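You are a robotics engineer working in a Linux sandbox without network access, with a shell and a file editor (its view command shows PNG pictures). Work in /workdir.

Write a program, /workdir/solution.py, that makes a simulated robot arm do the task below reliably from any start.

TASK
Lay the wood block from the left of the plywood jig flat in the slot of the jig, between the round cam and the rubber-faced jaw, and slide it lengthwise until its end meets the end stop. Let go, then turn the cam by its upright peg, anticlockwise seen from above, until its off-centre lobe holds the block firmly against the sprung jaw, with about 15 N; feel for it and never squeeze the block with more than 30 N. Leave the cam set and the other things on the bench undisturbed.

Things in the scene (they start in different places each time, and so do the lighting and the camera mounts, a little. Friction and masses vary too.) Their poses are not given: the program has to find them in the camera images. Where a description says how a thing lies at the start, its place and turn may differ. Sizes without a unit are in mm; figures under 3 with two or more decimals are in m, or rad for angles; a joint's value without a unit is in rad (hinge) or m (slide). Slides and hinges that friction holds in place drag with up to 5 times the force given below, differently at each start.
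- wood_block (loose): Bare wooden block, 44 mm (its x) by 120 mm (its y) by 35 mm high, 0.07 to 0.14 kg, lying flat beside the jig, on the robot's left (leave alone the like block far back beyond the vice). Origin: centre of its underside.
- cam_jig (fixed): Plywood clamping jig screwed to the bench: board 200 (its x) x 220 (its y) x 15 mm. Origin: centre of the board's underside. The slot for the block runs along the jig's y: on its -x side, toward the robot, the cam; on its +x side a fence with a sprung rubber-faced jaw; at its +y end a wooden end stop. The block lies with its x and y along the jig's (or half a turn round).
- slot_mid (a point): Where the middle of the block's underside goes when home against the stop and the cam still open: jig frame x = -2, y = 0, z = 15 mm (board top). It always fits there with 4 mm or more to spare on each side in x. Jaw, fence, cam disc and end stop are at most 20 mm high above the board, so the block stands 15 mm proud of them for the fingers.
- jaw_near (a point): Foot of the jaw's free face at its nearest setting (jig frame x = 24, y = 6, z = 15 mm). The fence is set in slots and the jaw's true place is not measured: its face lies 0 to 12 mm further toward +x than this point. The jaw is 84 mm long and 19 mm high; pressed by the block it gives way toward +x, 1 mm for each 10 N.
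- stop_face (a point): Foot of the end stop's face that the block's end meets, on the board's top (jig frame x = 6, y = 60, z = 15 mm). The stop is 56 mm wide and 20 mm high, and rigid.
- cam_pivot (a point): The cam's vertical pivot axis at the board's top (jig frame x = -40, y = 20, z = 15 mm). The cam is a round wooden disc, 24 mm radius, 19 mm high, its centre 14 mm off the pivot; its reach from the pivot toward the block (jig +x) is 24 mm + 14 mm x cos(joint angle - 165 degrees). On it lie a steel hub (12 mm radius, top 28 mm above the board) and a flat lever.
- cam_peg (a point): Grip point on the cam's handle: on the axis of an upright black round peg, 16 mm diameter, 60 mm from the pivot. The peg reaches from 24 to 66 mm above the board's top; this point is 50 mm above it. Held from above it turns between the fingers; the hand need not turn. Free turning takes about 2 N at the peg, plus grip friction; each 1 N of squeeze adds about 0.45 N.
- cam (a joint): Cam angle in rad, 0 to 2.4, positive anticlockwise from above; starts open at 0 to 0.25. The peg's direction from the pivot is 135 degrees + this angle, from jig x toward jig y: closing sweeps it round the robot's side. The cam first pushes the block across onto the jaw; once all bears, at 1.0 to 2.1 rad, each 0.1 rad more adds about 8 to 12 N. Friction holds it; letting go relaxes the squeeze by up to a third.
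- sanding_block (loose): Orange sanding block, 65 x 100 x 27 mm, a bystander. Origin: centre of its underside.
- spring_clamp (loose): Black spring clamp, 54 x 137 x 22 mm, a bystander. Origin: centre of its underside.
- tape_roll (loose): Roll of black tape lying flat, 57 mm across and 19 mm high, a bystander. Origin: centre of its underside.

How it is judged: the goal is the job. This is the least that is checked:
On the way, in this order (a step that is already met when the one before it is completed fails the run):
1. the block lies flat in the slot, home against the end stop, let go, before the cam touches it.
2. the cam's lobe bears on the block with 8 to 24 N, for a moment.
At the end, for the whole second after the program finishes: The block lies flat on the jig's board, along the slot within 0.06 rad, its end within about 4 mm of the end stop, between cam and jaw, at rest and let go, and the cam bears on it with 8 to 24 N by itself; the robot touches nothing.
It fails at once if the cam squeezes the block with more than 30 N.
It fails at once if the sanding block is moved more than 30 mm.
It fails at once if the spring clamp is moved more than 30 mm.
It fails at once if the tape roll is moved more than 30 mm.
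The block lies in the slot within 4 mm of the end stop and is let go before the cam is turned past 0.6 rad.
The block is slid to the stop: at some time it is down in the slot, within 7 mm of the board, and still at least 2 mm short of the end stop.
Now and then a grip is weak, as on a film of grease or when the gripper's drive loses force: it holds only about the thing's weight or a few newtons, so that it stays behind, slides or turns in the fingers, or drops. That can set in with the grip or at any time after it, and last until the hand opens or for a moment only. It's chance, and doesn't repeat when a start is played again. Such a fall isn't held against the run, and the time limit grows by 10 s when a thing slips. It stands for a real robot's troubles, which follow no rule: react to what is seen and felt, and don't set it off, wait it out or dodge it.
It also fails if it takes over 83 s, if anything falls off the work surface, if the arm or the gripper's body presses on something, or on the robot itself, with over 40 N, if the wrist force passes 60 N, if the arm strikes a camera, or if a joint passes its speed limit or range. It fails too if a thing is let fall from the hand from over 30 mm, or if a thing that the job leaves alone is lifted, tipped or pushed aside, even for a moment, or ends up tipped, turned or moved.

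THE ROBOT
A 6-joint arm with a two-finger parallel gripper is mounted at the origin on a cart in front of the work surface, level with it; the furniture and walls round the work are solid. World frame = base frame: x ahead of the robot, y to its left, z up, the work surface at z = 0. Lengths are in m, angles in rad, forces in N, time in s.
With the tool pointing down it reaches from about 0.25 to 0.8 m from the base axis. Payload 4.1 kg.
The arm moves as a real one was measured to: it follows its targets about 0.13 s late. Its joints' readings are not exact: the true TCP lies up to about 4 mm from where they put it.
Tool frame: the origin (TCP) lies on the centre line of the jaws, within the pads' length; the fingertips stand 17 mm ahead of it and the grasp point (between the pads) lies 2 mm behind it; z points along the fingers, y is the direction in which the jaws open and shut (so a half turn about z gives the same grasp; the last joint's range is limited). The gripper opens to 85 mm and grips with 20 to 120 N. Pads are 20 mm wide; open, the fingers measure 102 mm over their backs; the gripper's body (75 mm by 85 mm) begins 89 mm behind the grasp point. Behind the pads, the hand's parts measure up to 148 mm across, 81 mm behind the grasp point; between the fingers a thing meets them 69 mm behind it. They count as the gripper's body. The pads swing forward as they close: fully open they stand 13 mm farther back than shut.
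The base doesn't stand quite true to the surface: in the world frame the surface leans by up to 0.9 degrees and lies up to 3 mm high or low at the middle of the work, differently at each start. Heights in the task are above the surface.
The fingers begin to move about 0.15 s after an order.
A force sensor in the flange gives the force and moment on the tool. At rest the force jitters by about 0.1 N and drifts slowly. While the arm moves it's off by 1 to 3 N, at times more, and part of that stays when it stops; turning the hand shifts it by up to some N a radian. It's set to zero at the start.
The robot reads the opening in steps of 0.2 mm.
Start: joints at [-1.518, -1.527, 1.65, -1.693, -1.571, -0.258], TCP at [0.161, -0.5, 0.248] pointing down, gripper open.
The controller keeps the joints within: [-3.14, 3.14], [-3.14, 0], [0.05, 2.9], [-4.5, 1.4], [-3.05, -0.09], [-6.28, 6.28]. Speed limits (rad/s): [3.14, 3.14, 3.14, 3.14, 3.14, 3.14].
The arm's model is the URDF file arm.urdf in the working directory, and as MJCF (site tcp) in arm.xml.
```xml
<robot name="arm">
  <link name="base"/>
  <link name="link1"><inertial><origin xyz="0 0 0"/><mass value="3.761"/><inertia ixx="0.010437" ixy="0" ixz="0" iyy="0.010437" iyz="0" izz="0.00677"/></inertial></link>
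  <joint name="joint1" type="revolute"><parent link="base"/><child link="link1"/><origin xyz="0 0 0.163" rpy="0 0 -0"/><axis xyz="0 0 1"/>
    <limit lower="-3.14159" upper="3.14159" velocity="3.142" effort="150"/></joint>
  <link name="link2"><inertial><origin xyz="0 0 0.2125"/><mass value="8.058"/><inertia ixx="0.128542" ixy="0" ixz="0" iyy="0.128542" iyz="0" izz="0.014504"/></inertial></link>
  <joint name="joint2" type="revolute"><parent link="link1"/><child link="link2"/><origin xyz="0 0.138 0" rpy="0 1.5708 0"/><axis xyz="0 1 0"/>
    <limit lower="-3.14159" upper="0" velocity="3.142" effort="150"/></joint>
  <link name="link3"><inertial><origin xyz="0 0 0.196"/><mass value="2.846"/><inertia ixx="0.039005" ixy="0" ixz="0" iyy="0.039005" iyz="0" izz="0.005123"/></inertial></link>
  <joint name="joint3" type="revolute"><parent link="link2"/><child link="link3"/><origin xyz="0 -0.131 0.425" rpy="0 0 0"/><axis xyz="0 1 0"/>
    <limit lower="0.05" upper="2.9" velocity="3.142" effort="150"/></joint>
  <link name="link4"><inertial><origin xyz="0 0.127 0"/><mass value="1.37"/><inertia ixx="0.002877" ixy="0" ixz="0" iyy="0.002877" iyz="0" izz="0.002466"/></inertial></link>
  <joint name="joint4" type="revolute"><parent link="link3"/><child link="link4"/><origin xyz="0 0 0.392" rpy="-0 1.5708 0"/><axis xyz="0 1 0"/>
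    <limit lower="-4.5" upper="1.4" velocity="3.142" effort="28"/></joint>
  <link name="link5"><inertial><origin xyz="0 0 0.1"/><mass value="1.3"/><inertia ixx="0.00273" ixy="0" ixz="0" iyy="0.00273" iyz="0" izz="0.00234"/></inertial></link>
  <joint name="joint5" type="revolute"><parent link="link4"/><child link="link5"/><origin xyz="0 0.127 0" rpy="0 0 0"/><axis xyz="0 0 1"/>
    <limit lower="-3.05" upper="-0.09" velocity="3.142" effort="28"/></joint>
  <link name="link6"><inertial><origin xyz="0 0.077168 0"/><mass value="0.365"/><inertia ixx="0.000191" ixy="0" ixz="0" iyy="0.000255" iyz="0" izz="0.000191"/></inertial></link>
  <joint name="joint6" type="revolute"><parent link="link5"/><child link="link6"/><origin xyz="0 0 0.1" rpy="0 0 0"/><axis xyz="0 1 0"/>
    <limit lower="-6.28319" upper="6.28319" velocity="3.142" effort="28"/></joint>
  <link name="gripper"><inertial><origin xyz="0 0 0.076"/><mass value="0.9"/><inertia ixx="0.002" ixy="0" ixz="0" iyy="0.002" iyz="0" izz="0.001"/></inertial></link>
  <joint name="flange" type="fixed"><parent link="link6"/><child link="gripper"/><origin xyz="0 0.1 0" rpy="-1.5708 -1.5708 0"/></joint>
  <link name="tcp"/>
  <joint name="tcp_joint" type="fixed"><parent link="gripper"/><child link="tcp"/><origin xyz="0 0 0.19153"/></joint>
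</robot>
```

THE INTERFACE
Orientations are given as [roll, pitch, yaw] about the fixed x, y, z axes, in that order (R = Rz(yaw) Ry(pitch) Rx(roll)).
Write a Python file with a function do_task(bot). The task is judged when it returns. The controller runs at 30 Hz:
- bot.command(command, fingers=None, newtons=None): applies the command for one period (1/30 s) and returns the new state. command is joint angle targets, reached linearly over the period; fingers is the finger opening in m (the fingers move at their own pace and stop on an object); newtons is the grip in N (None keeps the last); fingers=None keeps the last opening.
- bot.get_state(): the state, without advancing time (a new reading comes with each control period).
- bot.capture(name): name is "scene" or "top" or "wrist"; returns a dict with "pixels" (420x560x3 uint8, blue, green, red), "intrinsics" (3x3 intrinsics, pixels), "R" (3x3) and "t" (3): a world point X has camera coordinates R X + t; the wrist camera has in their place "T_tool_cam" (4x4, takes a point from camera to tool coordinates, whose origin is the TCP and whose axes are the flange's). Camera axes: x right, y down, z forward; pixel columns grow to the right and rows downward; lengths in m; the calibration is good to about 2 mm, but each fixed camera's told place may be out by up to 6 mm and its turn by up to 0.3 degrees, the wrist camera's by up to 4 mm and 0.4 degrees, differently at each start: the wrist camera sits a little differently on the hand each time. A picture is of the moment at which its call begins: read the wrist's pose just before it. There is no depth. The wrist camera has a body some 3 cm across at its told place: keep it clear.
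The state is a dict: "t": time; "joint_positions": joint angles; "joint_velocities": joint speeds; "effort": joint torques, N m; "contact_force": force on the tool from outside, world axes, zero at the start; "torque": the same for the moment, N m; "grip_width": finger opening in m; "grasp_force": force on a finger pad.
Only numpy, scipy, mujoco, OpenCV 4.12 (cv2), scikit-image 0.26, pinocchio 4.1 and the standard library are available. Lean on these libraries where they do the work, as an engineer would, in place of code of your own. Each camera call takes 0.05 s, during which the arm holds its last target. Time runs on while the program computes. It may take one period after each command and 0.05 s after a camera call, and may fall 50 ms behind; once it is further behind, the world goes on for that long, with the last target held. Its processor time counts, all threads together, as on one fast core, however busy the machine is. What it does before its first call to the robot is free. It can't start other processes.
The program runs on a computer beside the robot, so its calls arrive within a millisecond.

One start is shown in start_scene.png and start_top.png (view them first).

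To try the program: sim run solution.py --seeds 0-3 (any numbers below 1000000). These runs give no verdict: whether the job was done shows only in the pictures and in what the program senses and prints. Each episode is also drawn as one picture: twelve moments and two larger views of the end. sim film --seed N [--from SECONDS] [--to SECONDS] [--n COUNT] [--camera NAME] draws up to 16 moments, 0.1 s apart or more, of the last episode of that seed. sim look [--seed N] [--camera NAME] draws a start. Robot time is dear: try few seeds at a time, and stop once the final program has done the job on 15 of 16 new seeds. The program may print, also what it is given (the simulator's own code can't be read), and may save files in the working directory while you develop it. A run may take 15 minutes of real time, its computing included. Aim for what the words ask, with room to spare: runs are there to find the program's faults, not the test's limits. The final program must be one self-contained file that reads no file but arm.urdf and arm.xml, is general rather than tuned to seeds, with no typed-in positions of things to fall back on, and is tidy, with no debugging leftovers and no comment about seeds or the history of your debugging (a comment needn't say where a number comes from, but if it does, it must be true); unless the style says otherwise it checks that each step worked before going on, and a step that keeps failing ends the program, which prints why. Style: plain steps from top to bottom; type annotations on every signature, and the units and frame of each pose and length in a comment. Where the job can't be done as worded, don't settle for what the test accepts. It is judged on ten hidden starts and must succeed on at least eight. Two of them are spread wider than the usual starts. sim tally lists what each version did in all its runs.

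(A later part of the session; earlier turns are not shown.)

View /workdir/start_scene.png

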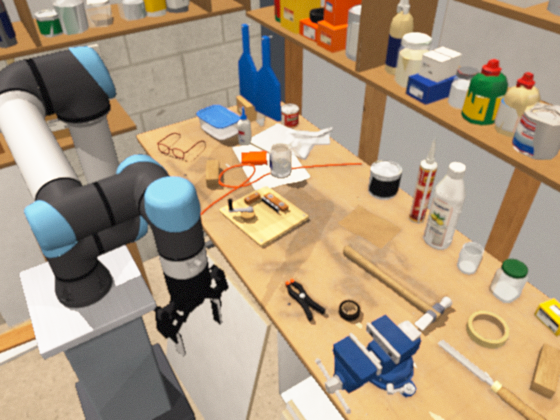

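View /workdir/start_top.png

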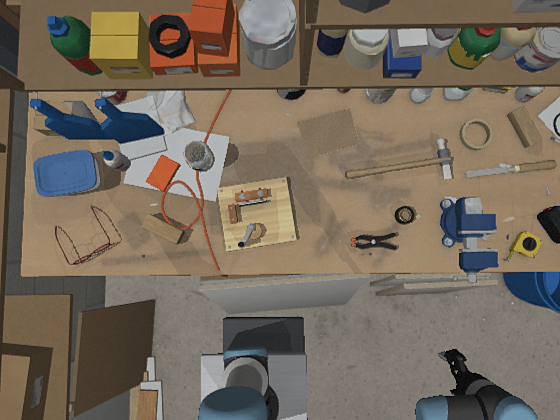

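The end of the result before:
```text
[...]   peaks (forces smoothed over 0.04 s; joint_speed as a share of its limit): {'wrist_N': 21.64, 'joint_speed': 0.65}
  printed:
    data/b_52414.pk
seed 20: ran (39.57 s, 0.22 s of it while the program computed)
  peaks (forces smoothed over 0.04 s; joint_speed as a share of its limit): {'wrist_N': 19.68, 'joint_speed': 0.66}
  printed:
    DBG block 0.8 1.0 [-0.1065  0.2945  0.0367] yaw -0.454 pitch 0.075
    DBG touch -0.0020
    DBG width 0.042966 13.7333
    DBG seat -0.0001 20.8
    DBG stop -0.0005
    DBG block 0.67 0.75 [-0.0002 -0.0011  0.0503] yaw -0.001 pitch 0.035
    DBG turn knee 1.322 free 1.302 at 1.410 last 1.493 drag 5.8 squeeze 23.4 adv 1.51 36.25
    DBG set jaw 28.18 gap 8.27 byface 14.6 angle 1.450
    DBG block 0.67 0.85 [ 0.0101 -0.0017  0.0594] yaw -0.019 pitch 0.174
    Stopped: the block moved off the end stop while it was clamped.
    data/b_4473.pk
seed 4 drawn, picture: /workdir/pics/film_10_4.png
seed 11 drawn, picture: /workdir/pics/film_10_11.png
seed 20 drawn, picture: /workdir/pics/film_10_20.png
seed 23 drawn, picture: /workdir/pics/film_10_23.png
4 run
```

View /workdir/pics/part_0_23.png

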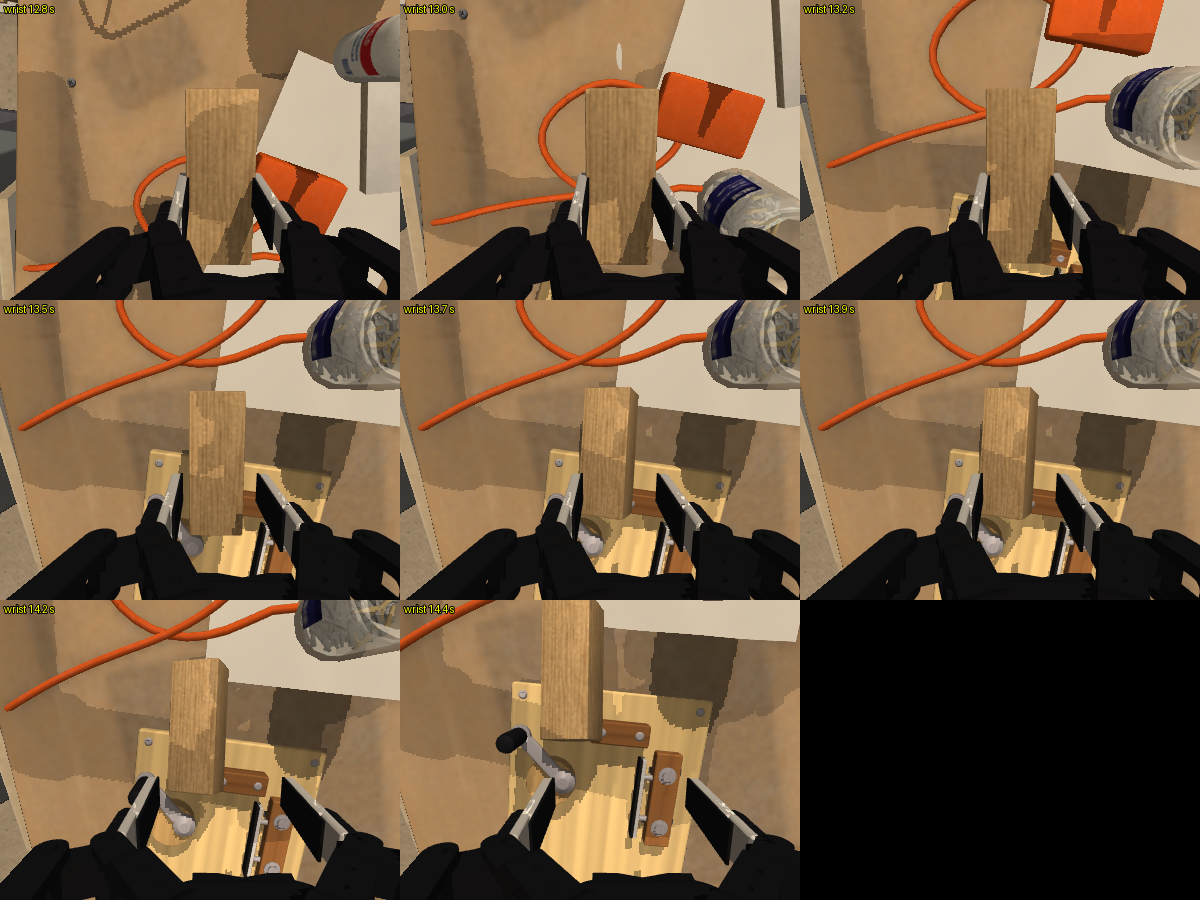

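```bash
cd /workdir; python3 -c "
exec(open('dev/ld.py').read())
np.set_printoptions(precision=3)
for n in (17823,52414,4473,70953):
  o=load(n);s=o['shots'][0];T=np.eye(4);T[:3,:3]=s['R'];T[:3,3]=s['t'];v=View(colour_channels(s['pixels']),s['intrinsics'],np.linalg.inv(T@o['frame']))
  print(n,A.forward(o['log'][-1]['joint_positions'])[:3,3],o['frame'][:3,3])
  for sc,p in block_guesses(v,.035,(-.38,.38,.09,.7))[:5]:
    x,y=np.meshgrid(np.linspace(-.016,.016,9),np.linspace(-.052,.052,25));c=v.sample(apply(p,np.stack([x,y,0*x],-1))).reshape(-1,3)
    print('  %.2f'%sc,(o['frame']@p)[:2,3],np.median(c,0),c.std(0))
ims=[]
for n,i in((4473,4),(4473,5),(4473,6),(70953,4),(70953,5),(70953,6),(70953,7),(70953,8)):
  o=load(n);v=view(o,i);g=lambda a:cv2.cvtColor(a.clip(0,255).astype(np.uint8),8)
  ims.append(np.hstack([o['shots'][i]['pixels'],g(v.colour[...,1]*900+100)])[:330])
cv2.imwrite('m.png',np.vstack([np.hstack(ims[i:i+2]) for i in range(0,8,2)]))
camtrace(load(4473),29.5,37,4)
"
```

View /workdir/m.png

```text
17823 [ 0.758 -0.045  0.185] [ 0.674 -0.047 -0.005]
  0.78 [1.025 0.1  ] [ 0.95  -0.292  3.953] [0.308 0.13  0.153]
  0.78 [0.489 0.308] [0.451 0.024 5.065] [0.01  0.005 0.026]
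  0.65 [1.068 0.108] [ 1.123 -0.301  4.645] [0.042 0.065 0.348]
  0.50 [0.713 0.32 ] [ 1.105 -0.234  4.757] [0.407 0.086 0.172]
  0.45 [0.714 0.494] [-0.706  0.135  4.731] [0.335 0.062 0.116]
52414 [ 0.757 -0.061  0.181] [ 0.631 -0.085 -0.007]
  0.76 [1.035 0.098] [ 0.919 -0.295  3.995] [0.308 0.126 0.154]
  0.62 [0.549 0.251] [0.434 0.008 4.908] [0.009 0.006 0.042]
  0.49 [0.676 0.245] [ 1.198 -0.476  4.693] [0.256 0.125 0.124]
  0.47 [0.638 0.167] [0.042 0.    5.316] [0.326 0.154 0.245]
  0.44 [0.588 0.219] [ 0.369 -0.027  4.919] [0.074 0.046 0.058]
4473 [ 0.614 -0.055  0.114] [ 0.57  -0.029 -0.001]
  0.67 [0.451 0.255] [0.426 0.018 4.817] [0.009 0.006 0.049]
  0.45 [0.856 0.614] [-1.088  0.44   4.007] [0.726 0.223 0.376]
  0.43 [0.714 0.488] [-0.596  0.128  4.745] [0.284 0.058 0.167]
  0.42 [0.774 0.16 ] [0.046 0.012 4.748] [0.105 0.051 0.254]
  0.39 [0.781 0.326] [0.028 0.007 5.163] [0.002 0.003 0.029]
70953 [0.667 0.013 0.046] [ 0.618 -0.055  0.003]
  0.72 [0.608 0.373] [0.475 0.008 4.796] [0.008 0.006 0.046]
  0.47 [0.719 0.216] [ 1.182 -0.475  4.614] [0.545 0.235 0.317]
  0.46 [1.055 0.373] [0.819 0.283 4.195] [0.2   0.207 0.086]
  0.46 [0.688 0.265] [ 1.204 -0.492  4.623] [0.31  0.161 0.16 ]
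  0.44 [0.722 0.49 ] [-0.611  0.172  4.71 ] [0.315 0.076 0.124]
29.52 ang 0.078  ft -0.00 fr 0.00 fz 0.00  mz/r -0.00  tot -0.00  w 14.5 g 22.4
29.65 ang 0.103  ft -0.31 fr 0.08 fz -0.43  mz/r 0.03  tot -0.28  w 14.5 g 22.4
29.78 ang 0.142  ft -0.62 fr 0.85 fz 0.25  mz/r 0.11  tot -0.51  w 14.5 g 22.4
29.92 ang 0.195  ft -0.62 fr 1.00 fz 0.37  mz/r 0.12  tot -0.50  w 14.5 g 22.4
30.05 ang 0.259  ft -1.02 fr 1.59 fz 0.20  mz/r 0.02  tot -1.00  w 14.5 g 22.4
30.18 ang 0.333  ft -1.39 fr 1.83 fz 0.39  mz/r 0.14  tot -1.25  w 14.5 g 22.4
30.32 ang 0.415  ft -1.12 fr 1.84 fz 0.46  mz/r 0.11  tot -1.01  w 14.5 g 22.5
30.45 ang 0.501  ft -2.21 fr 2.16 fz 1.08  mz/r 0.11  tot -2.11  w 14.5 g 22.5
30.58 ang 0.590  ft -1.65 fr 2.58 fz 1.15  mz/r 0.33  tot -1.32  w 14.5 g 22.5
30.72 ang 0.679  ft -2.69 fr 3.12 fz 1.22  mz/r 0.40  tot -2.29  w 14.5 g 22.5
30.85 ang 0.765  ft -3.03 fr 3.12 fz 1.20  mz/r 0.52  tot -2.51  w 14.5 g 22.5
30.98 ang 0.845  ft -2.35 fr 3.82 fz 1.09  mz/r 1.08  tot -1.27  w 14.5 g 22.5
31.12 ang 0.917  ft -3.16 fr 3.68 fz 0.93  mz/r 1.16  tot -2.00  w 14.5 g 22.5
31.25 ang 0.979  ft -3.21 fr 4.12 fz 1.13  mz/r 1.39  tot -1.83  w 14.5 g 22.5
31.38 ang 1.029  ft -3.71 fr 4.08 fz 1.49  mz/r 1.37  tot -2.34  w 14.5 g 22.5
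31.52 ang 1.065  ft -3.61 fr 3.98 fz 1.53  mz/r 1.30  tot -2.31  w 14.5 g 22.5
31.65 ang 1.086  ft -3.41 fr 4.10 fz 1.28  mz/r 1.33  tot -2.08  w 14.5 g 22.5
31.78 ang 1.096  ft -3.48 fr 4.28 fz 0.90  mz/r 1.52  tot -1.96  w 14.5 g 22.5
31.92 ang 1.109  ft -3.40 fr 4.57 fz 1.25  mz/r 1.73  tot -1.67  w 14.5 g 22.5
32.05 ang 1.122  ft -3.25 fr 4.13 fz 1.10  mz/r 1.71  tot -1.55  w 14.5 g 22.5
32.18 ang 1.136  ft -3.75 fr 4.86 fz 1.05  mz/r 1.86  tot -1.89  w 14.5 g 22.5
32.32 ang 1.149  ft -3.29 fr 4.36 fz 0.83  mz/r 1.81  tot -1.48  w 14.5 g 22.5
32.45 ang 1.162  ft -2.99 fr 4.89 fz 1.08  mz/r 1.91  tot -1.08  w 14.5 g 22.5
32.58 ang 1.176  ft -3.61 fr 4.67 fz 1.31  mz/r 1.96  tot -1.65  w 14.5 g 22.5
32.72 ang 1.189  ft -3.02 fr 4.65 fz 1.26  mz/r 1.99  tot -1.03  w 14.5 g 22.5
32.85 ang 1.203  ft -3.24 fr 4.94 fz 1.27  mz/r 2.04  tot -1.20  w 14.5 g 22.5
32.98 ang 1.216  ft -3.19 fr 4.96 fz 0.40  mz/r 2.11  tot -1.08  w 14.5 g 22.5
33.12 ang 1.229  ft -3.16 fr 5.22 fz 1.39  mz/r 2.19  tot -0.97  w 14.5 g 22.5
33.25 ang 1.243  ft -3.04 fr 5.06 fz 1.41  mz/r 2.07  tot -0.97  w 14.5 g 22.5
33.38 ang 1.256  ft -3.47 fr 5.13 fz 1.51  mz/r 2.14  tot -1.33  w 14.5 g 22.5
33.52 ang 1.267  ft -3.35 fr 5.50 fz 1.30  mz/r 2.29  tot -1.06  w 14.5 g 22.5
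33.65 ang 1.275  ft -3.38 fr 5.34 fz 1.47  mz/r 2.27  tot -1.11  w 14.5 g 22.5
33.78 ang 1.284  ft -3.81 fr 5.77 fz 1.90  mz/r 2.21  tot -1.60  w 14.5 g 22.6
33.92 ang 1.291  ft -3.30 fr 5.73 fz 1.87  mz/r 2.47  tot -0.82  w 14.5 g 22.6
34.05 ang 1.299  ft -2.69 fr 5.77 fz 2.42  mz/r 2.55  tot -0.14  w 14.5 g 22.6
34.18 ang 1.306  ft -2.22 fr 6.11 fz 2.47  mz/r 2.74  tot 0.52  w 14.5 g 22.7
34.32 ang 1.313  ft -1.51 fr 6.57 fz 2.78  mz/r 2.91  tot 1.40  w 14.5 g 22.7
34.45 ang 1.321  ft -0.88 fr 6.80 fz 3.32  mz/r 3.12  tot 2.24  w 14.5 g 22.7
34.58 ang 1.328  ft -0.50 fr 6.92 fz 4.10  mz/r 3.22  tot 2.73  w 14.5 g 22.8
34.72 ang 1.336  ft 0.06 fr 6.99 fz 4.04  mz/r 3.39  tot 3.45  w 14.5 g 22.8
34.85 ang 1.343  ft 0.26 fr 7.40 fz 4.35  mz/r 3.52  tot 3.78  w 14.5 g 22.9
34.98 ang 1.351  ft 0.79 fr 7.77 fz 4.86  mz/r 3.82  tot 4.61  w 14.5 g 22.9
35.12 ang 1.358  ft 1.42 fr 7.96 fz 5.70  mz/r 3.85  tot 5.28  w 14.5 g 22.9
35.25 ang 1.365  ft 1.62 fr 8.43 fz 5.96  mz/r 4.07  tot 5.70  w 14.5 g 23.0
35.38 ang 1.373  ft 2.39 fr 8.39 fz 6.08  mz/r 4.29  tot 6.68  w 14.5 g 23.0
35.52 ang 1.380  ft 3.05 fr 8.29 fz 6.34  mz/r 4.40  tot 7.45  w 14.5 g 23.1
35.65 ang 1.388  ft 3.30 fr 8.44 fz 7.01  mz/r 4.45  tot 7.75  w 14.5 g 23.1
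35.78 ang 1.395  ft 3.53 fr 8.64 fz 7.45  mz/r 4.72  tot 8.24  w 14.5 g 23.1
35.92 ang 1.402  ft 4.07 fr 8.92 fz 7.85  mz/r 4.83  tot 8.90  w 14.5 g 23.2
36.05 ang 1.409  ft 4.73 fr 9.26 fz 8.03  mz/r 4.96  tot 9.69  w 14.5 g 23.2
36.18 ang 1.410  ft 5.45 fr 9.38 fz 8.49  mz/r 5.10  tot 10.55  w 14.5 g 23.3
36.32 ang 1.410  ft 5.48 fr 9.07 fz 8.50  mz/r 5.22  tot 10.69  w 14.5 g 23.3
36.45 ang 1.419  ft -8.34 fr 11.07 fz -3.01  mz/r 2.24  tot -6.11  w 20.5 g 0.0
36.58 ang 1.428  ft -8.16 fr 10.77 fz -2.67  mz/r 2.17  tot -5.99  w 32.0 g 0.0
36.72 ang 1.427  ft -8.36 fr 11.03 fz -2.72  mz/r 2.21  tot -6.15  w 32.0 g 0.0
36.85 ang 1.424  ft -8.33 fr 10.40 fz -2.87  mz/r 2.16  tot -6.17  w 32.0 g 0.0
36.98 ang 1.428  ft -8.36 fr 9.95 fz -2.82  mz/r 2.11  tot -6.24  w 32.0 g 0.0
```

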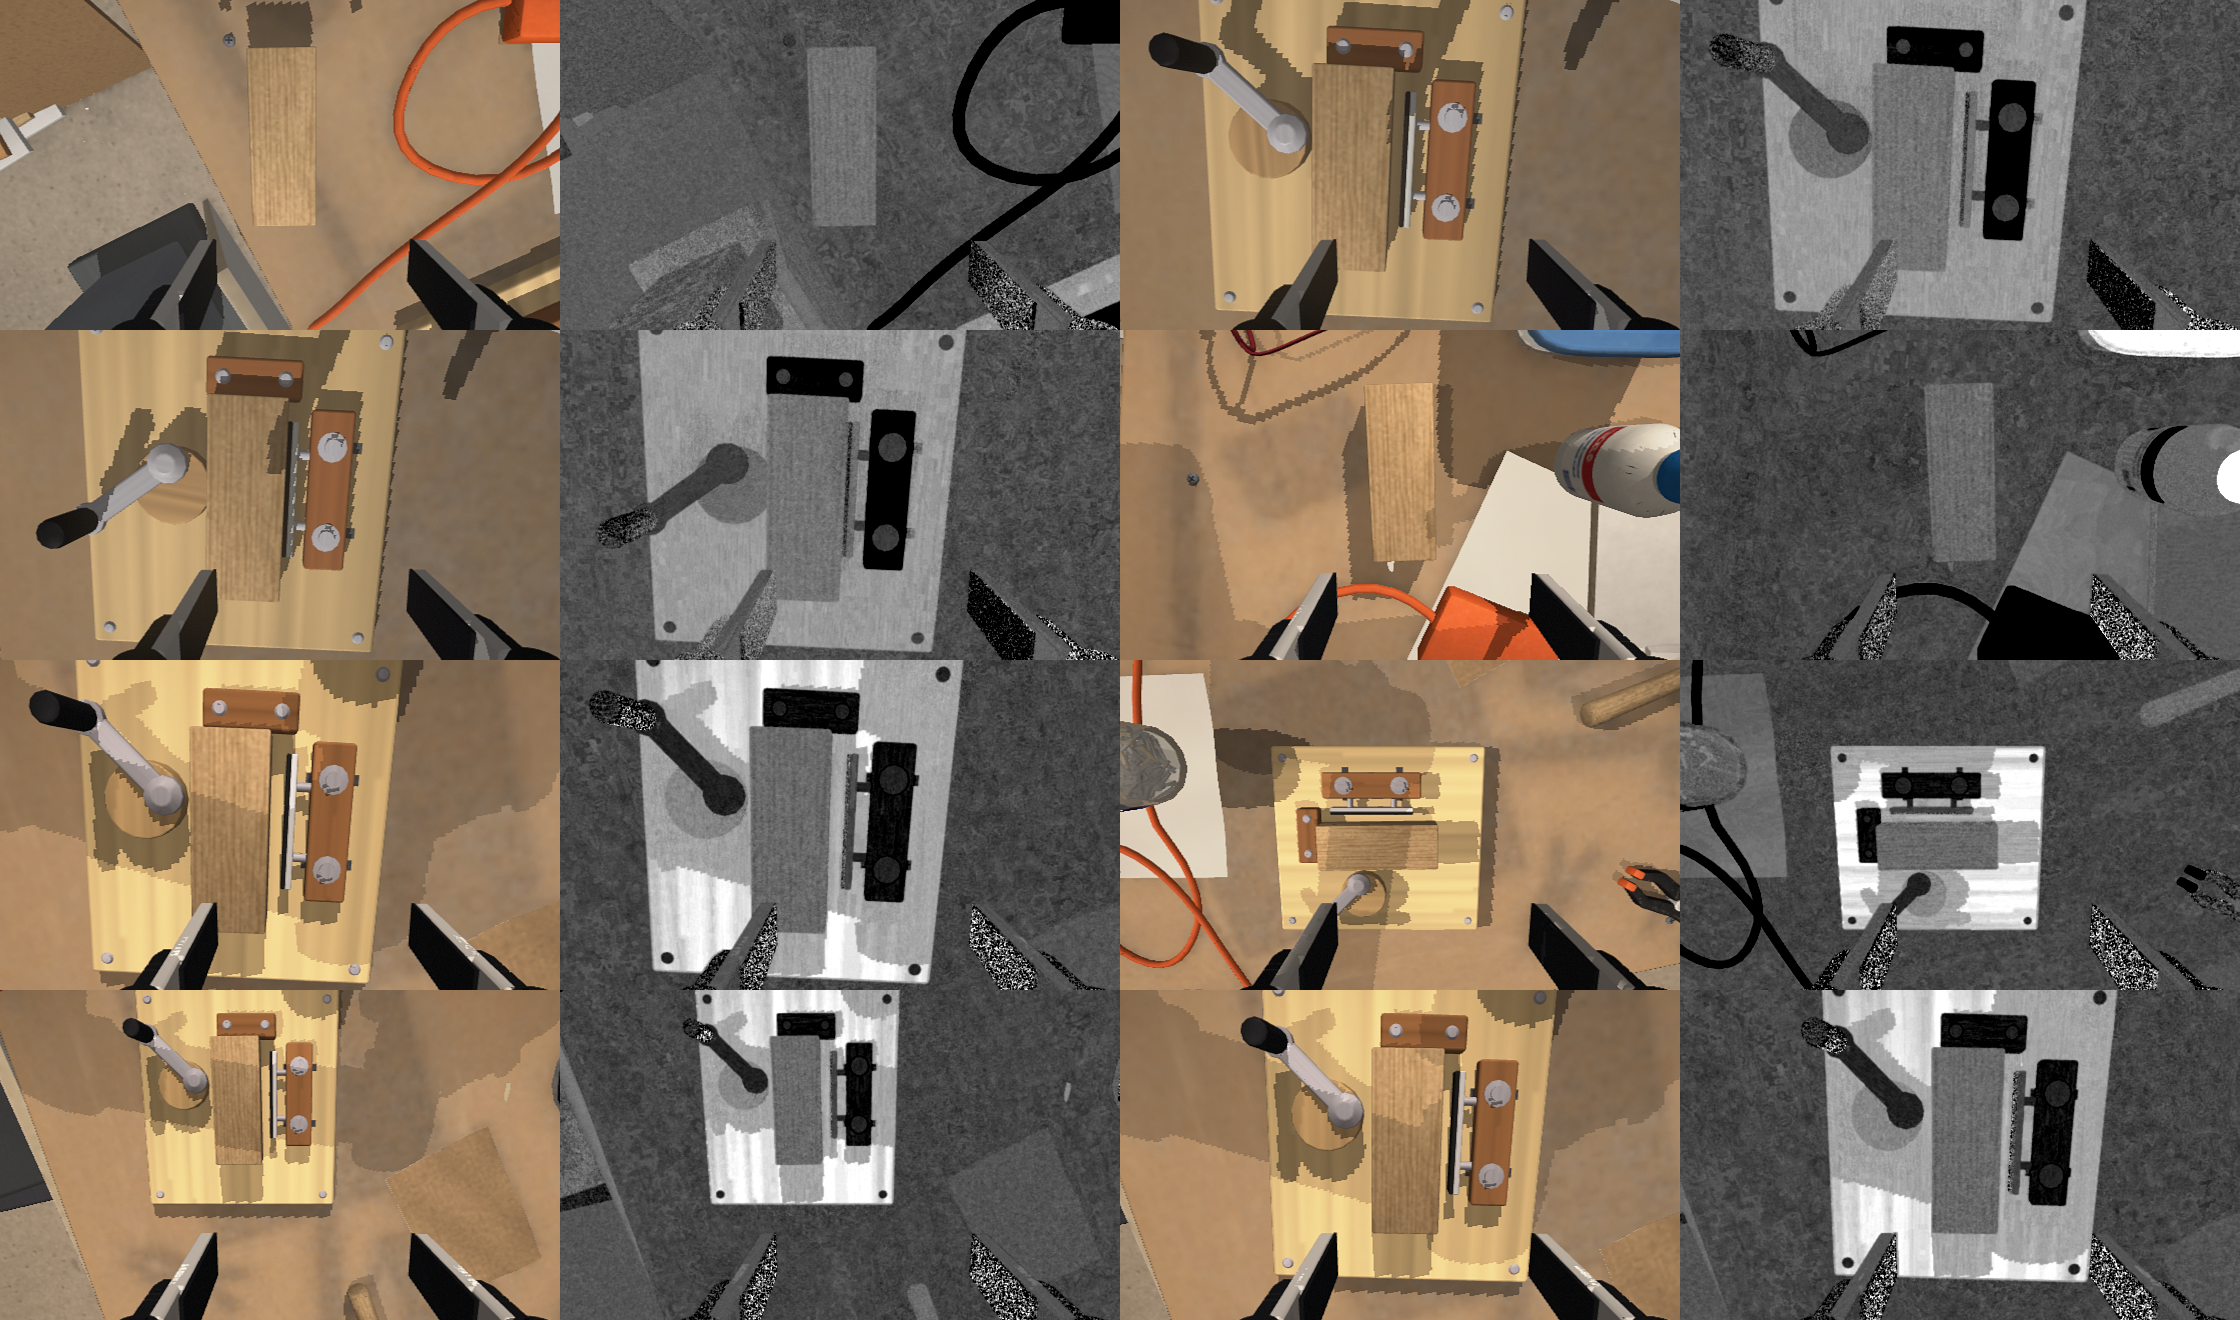

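```bash
cd /workdir; python3 -c "
exec(open('dev/ld.py').read())
np.set_printoptions(precision=3)
o=pickle.load(open('data/a_5720.pk','rb'))
cv2.imwrite('m.png',np.vstack([cv2.resize(o['scene']['pixels'][:240],None,fx=3,fy=3),cv2.resize(o['top']['pixels'][:130],None,fx=3,fy=3)]))
for n in (17823,52414):
  L=load(n)['log']
  for s in L[-5:]:print(s['t'],A.forward(s['joint_positions'])[:3,3],s['effort'])
"
```

View /workdir/m.png

```text
8.1167 [ 0.717 -0.06   0.191] [  1.829 -39.002 -29.603  -2.312   0.043  -0.027]
8.15 [ 0.726 -0.057  0.19 ] [  1.634 -39.853 -29.964  -2.259   0.083  -0.003]
8.1833 [ 0.737 -0.053  0.188] [  1.513 -40.807 -30.483  -2.221   0.039  -0.003]
8.2167 [ 0.747 -0.049  0.186] [  1.255 -41.638 -31.104  -2.171   0.022  -0.058]
8.25 [ 0.758 -0.045  0.185] [  1.096 -42.396 -32.002  -2.06    0.053  -0.06 ]
8.0917 [ 0.711 -0.08   0.187] [  1.434 -40.444 -28.692  -2.262   0.032  -0.007]
8.125 [ 0.722 -0.076  0.186] [  1.324 -41.434 -29.066  -2.203   0.058  -0.048]
8.1583 [ 0.733 -0.071  0.184] [  1.142 -42.374 -29.555  -2.2     0.055  -0.073]
8.1917 [ 0.745 -0.066  0.183] [  1.047 -43.296 -30.201  -2.128   0.027  -0.064]
8.225 [ 0.757 -0.061  0.181] [  0.839 -44.126 -31.011  -2.105   0.044  -0.024]
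```

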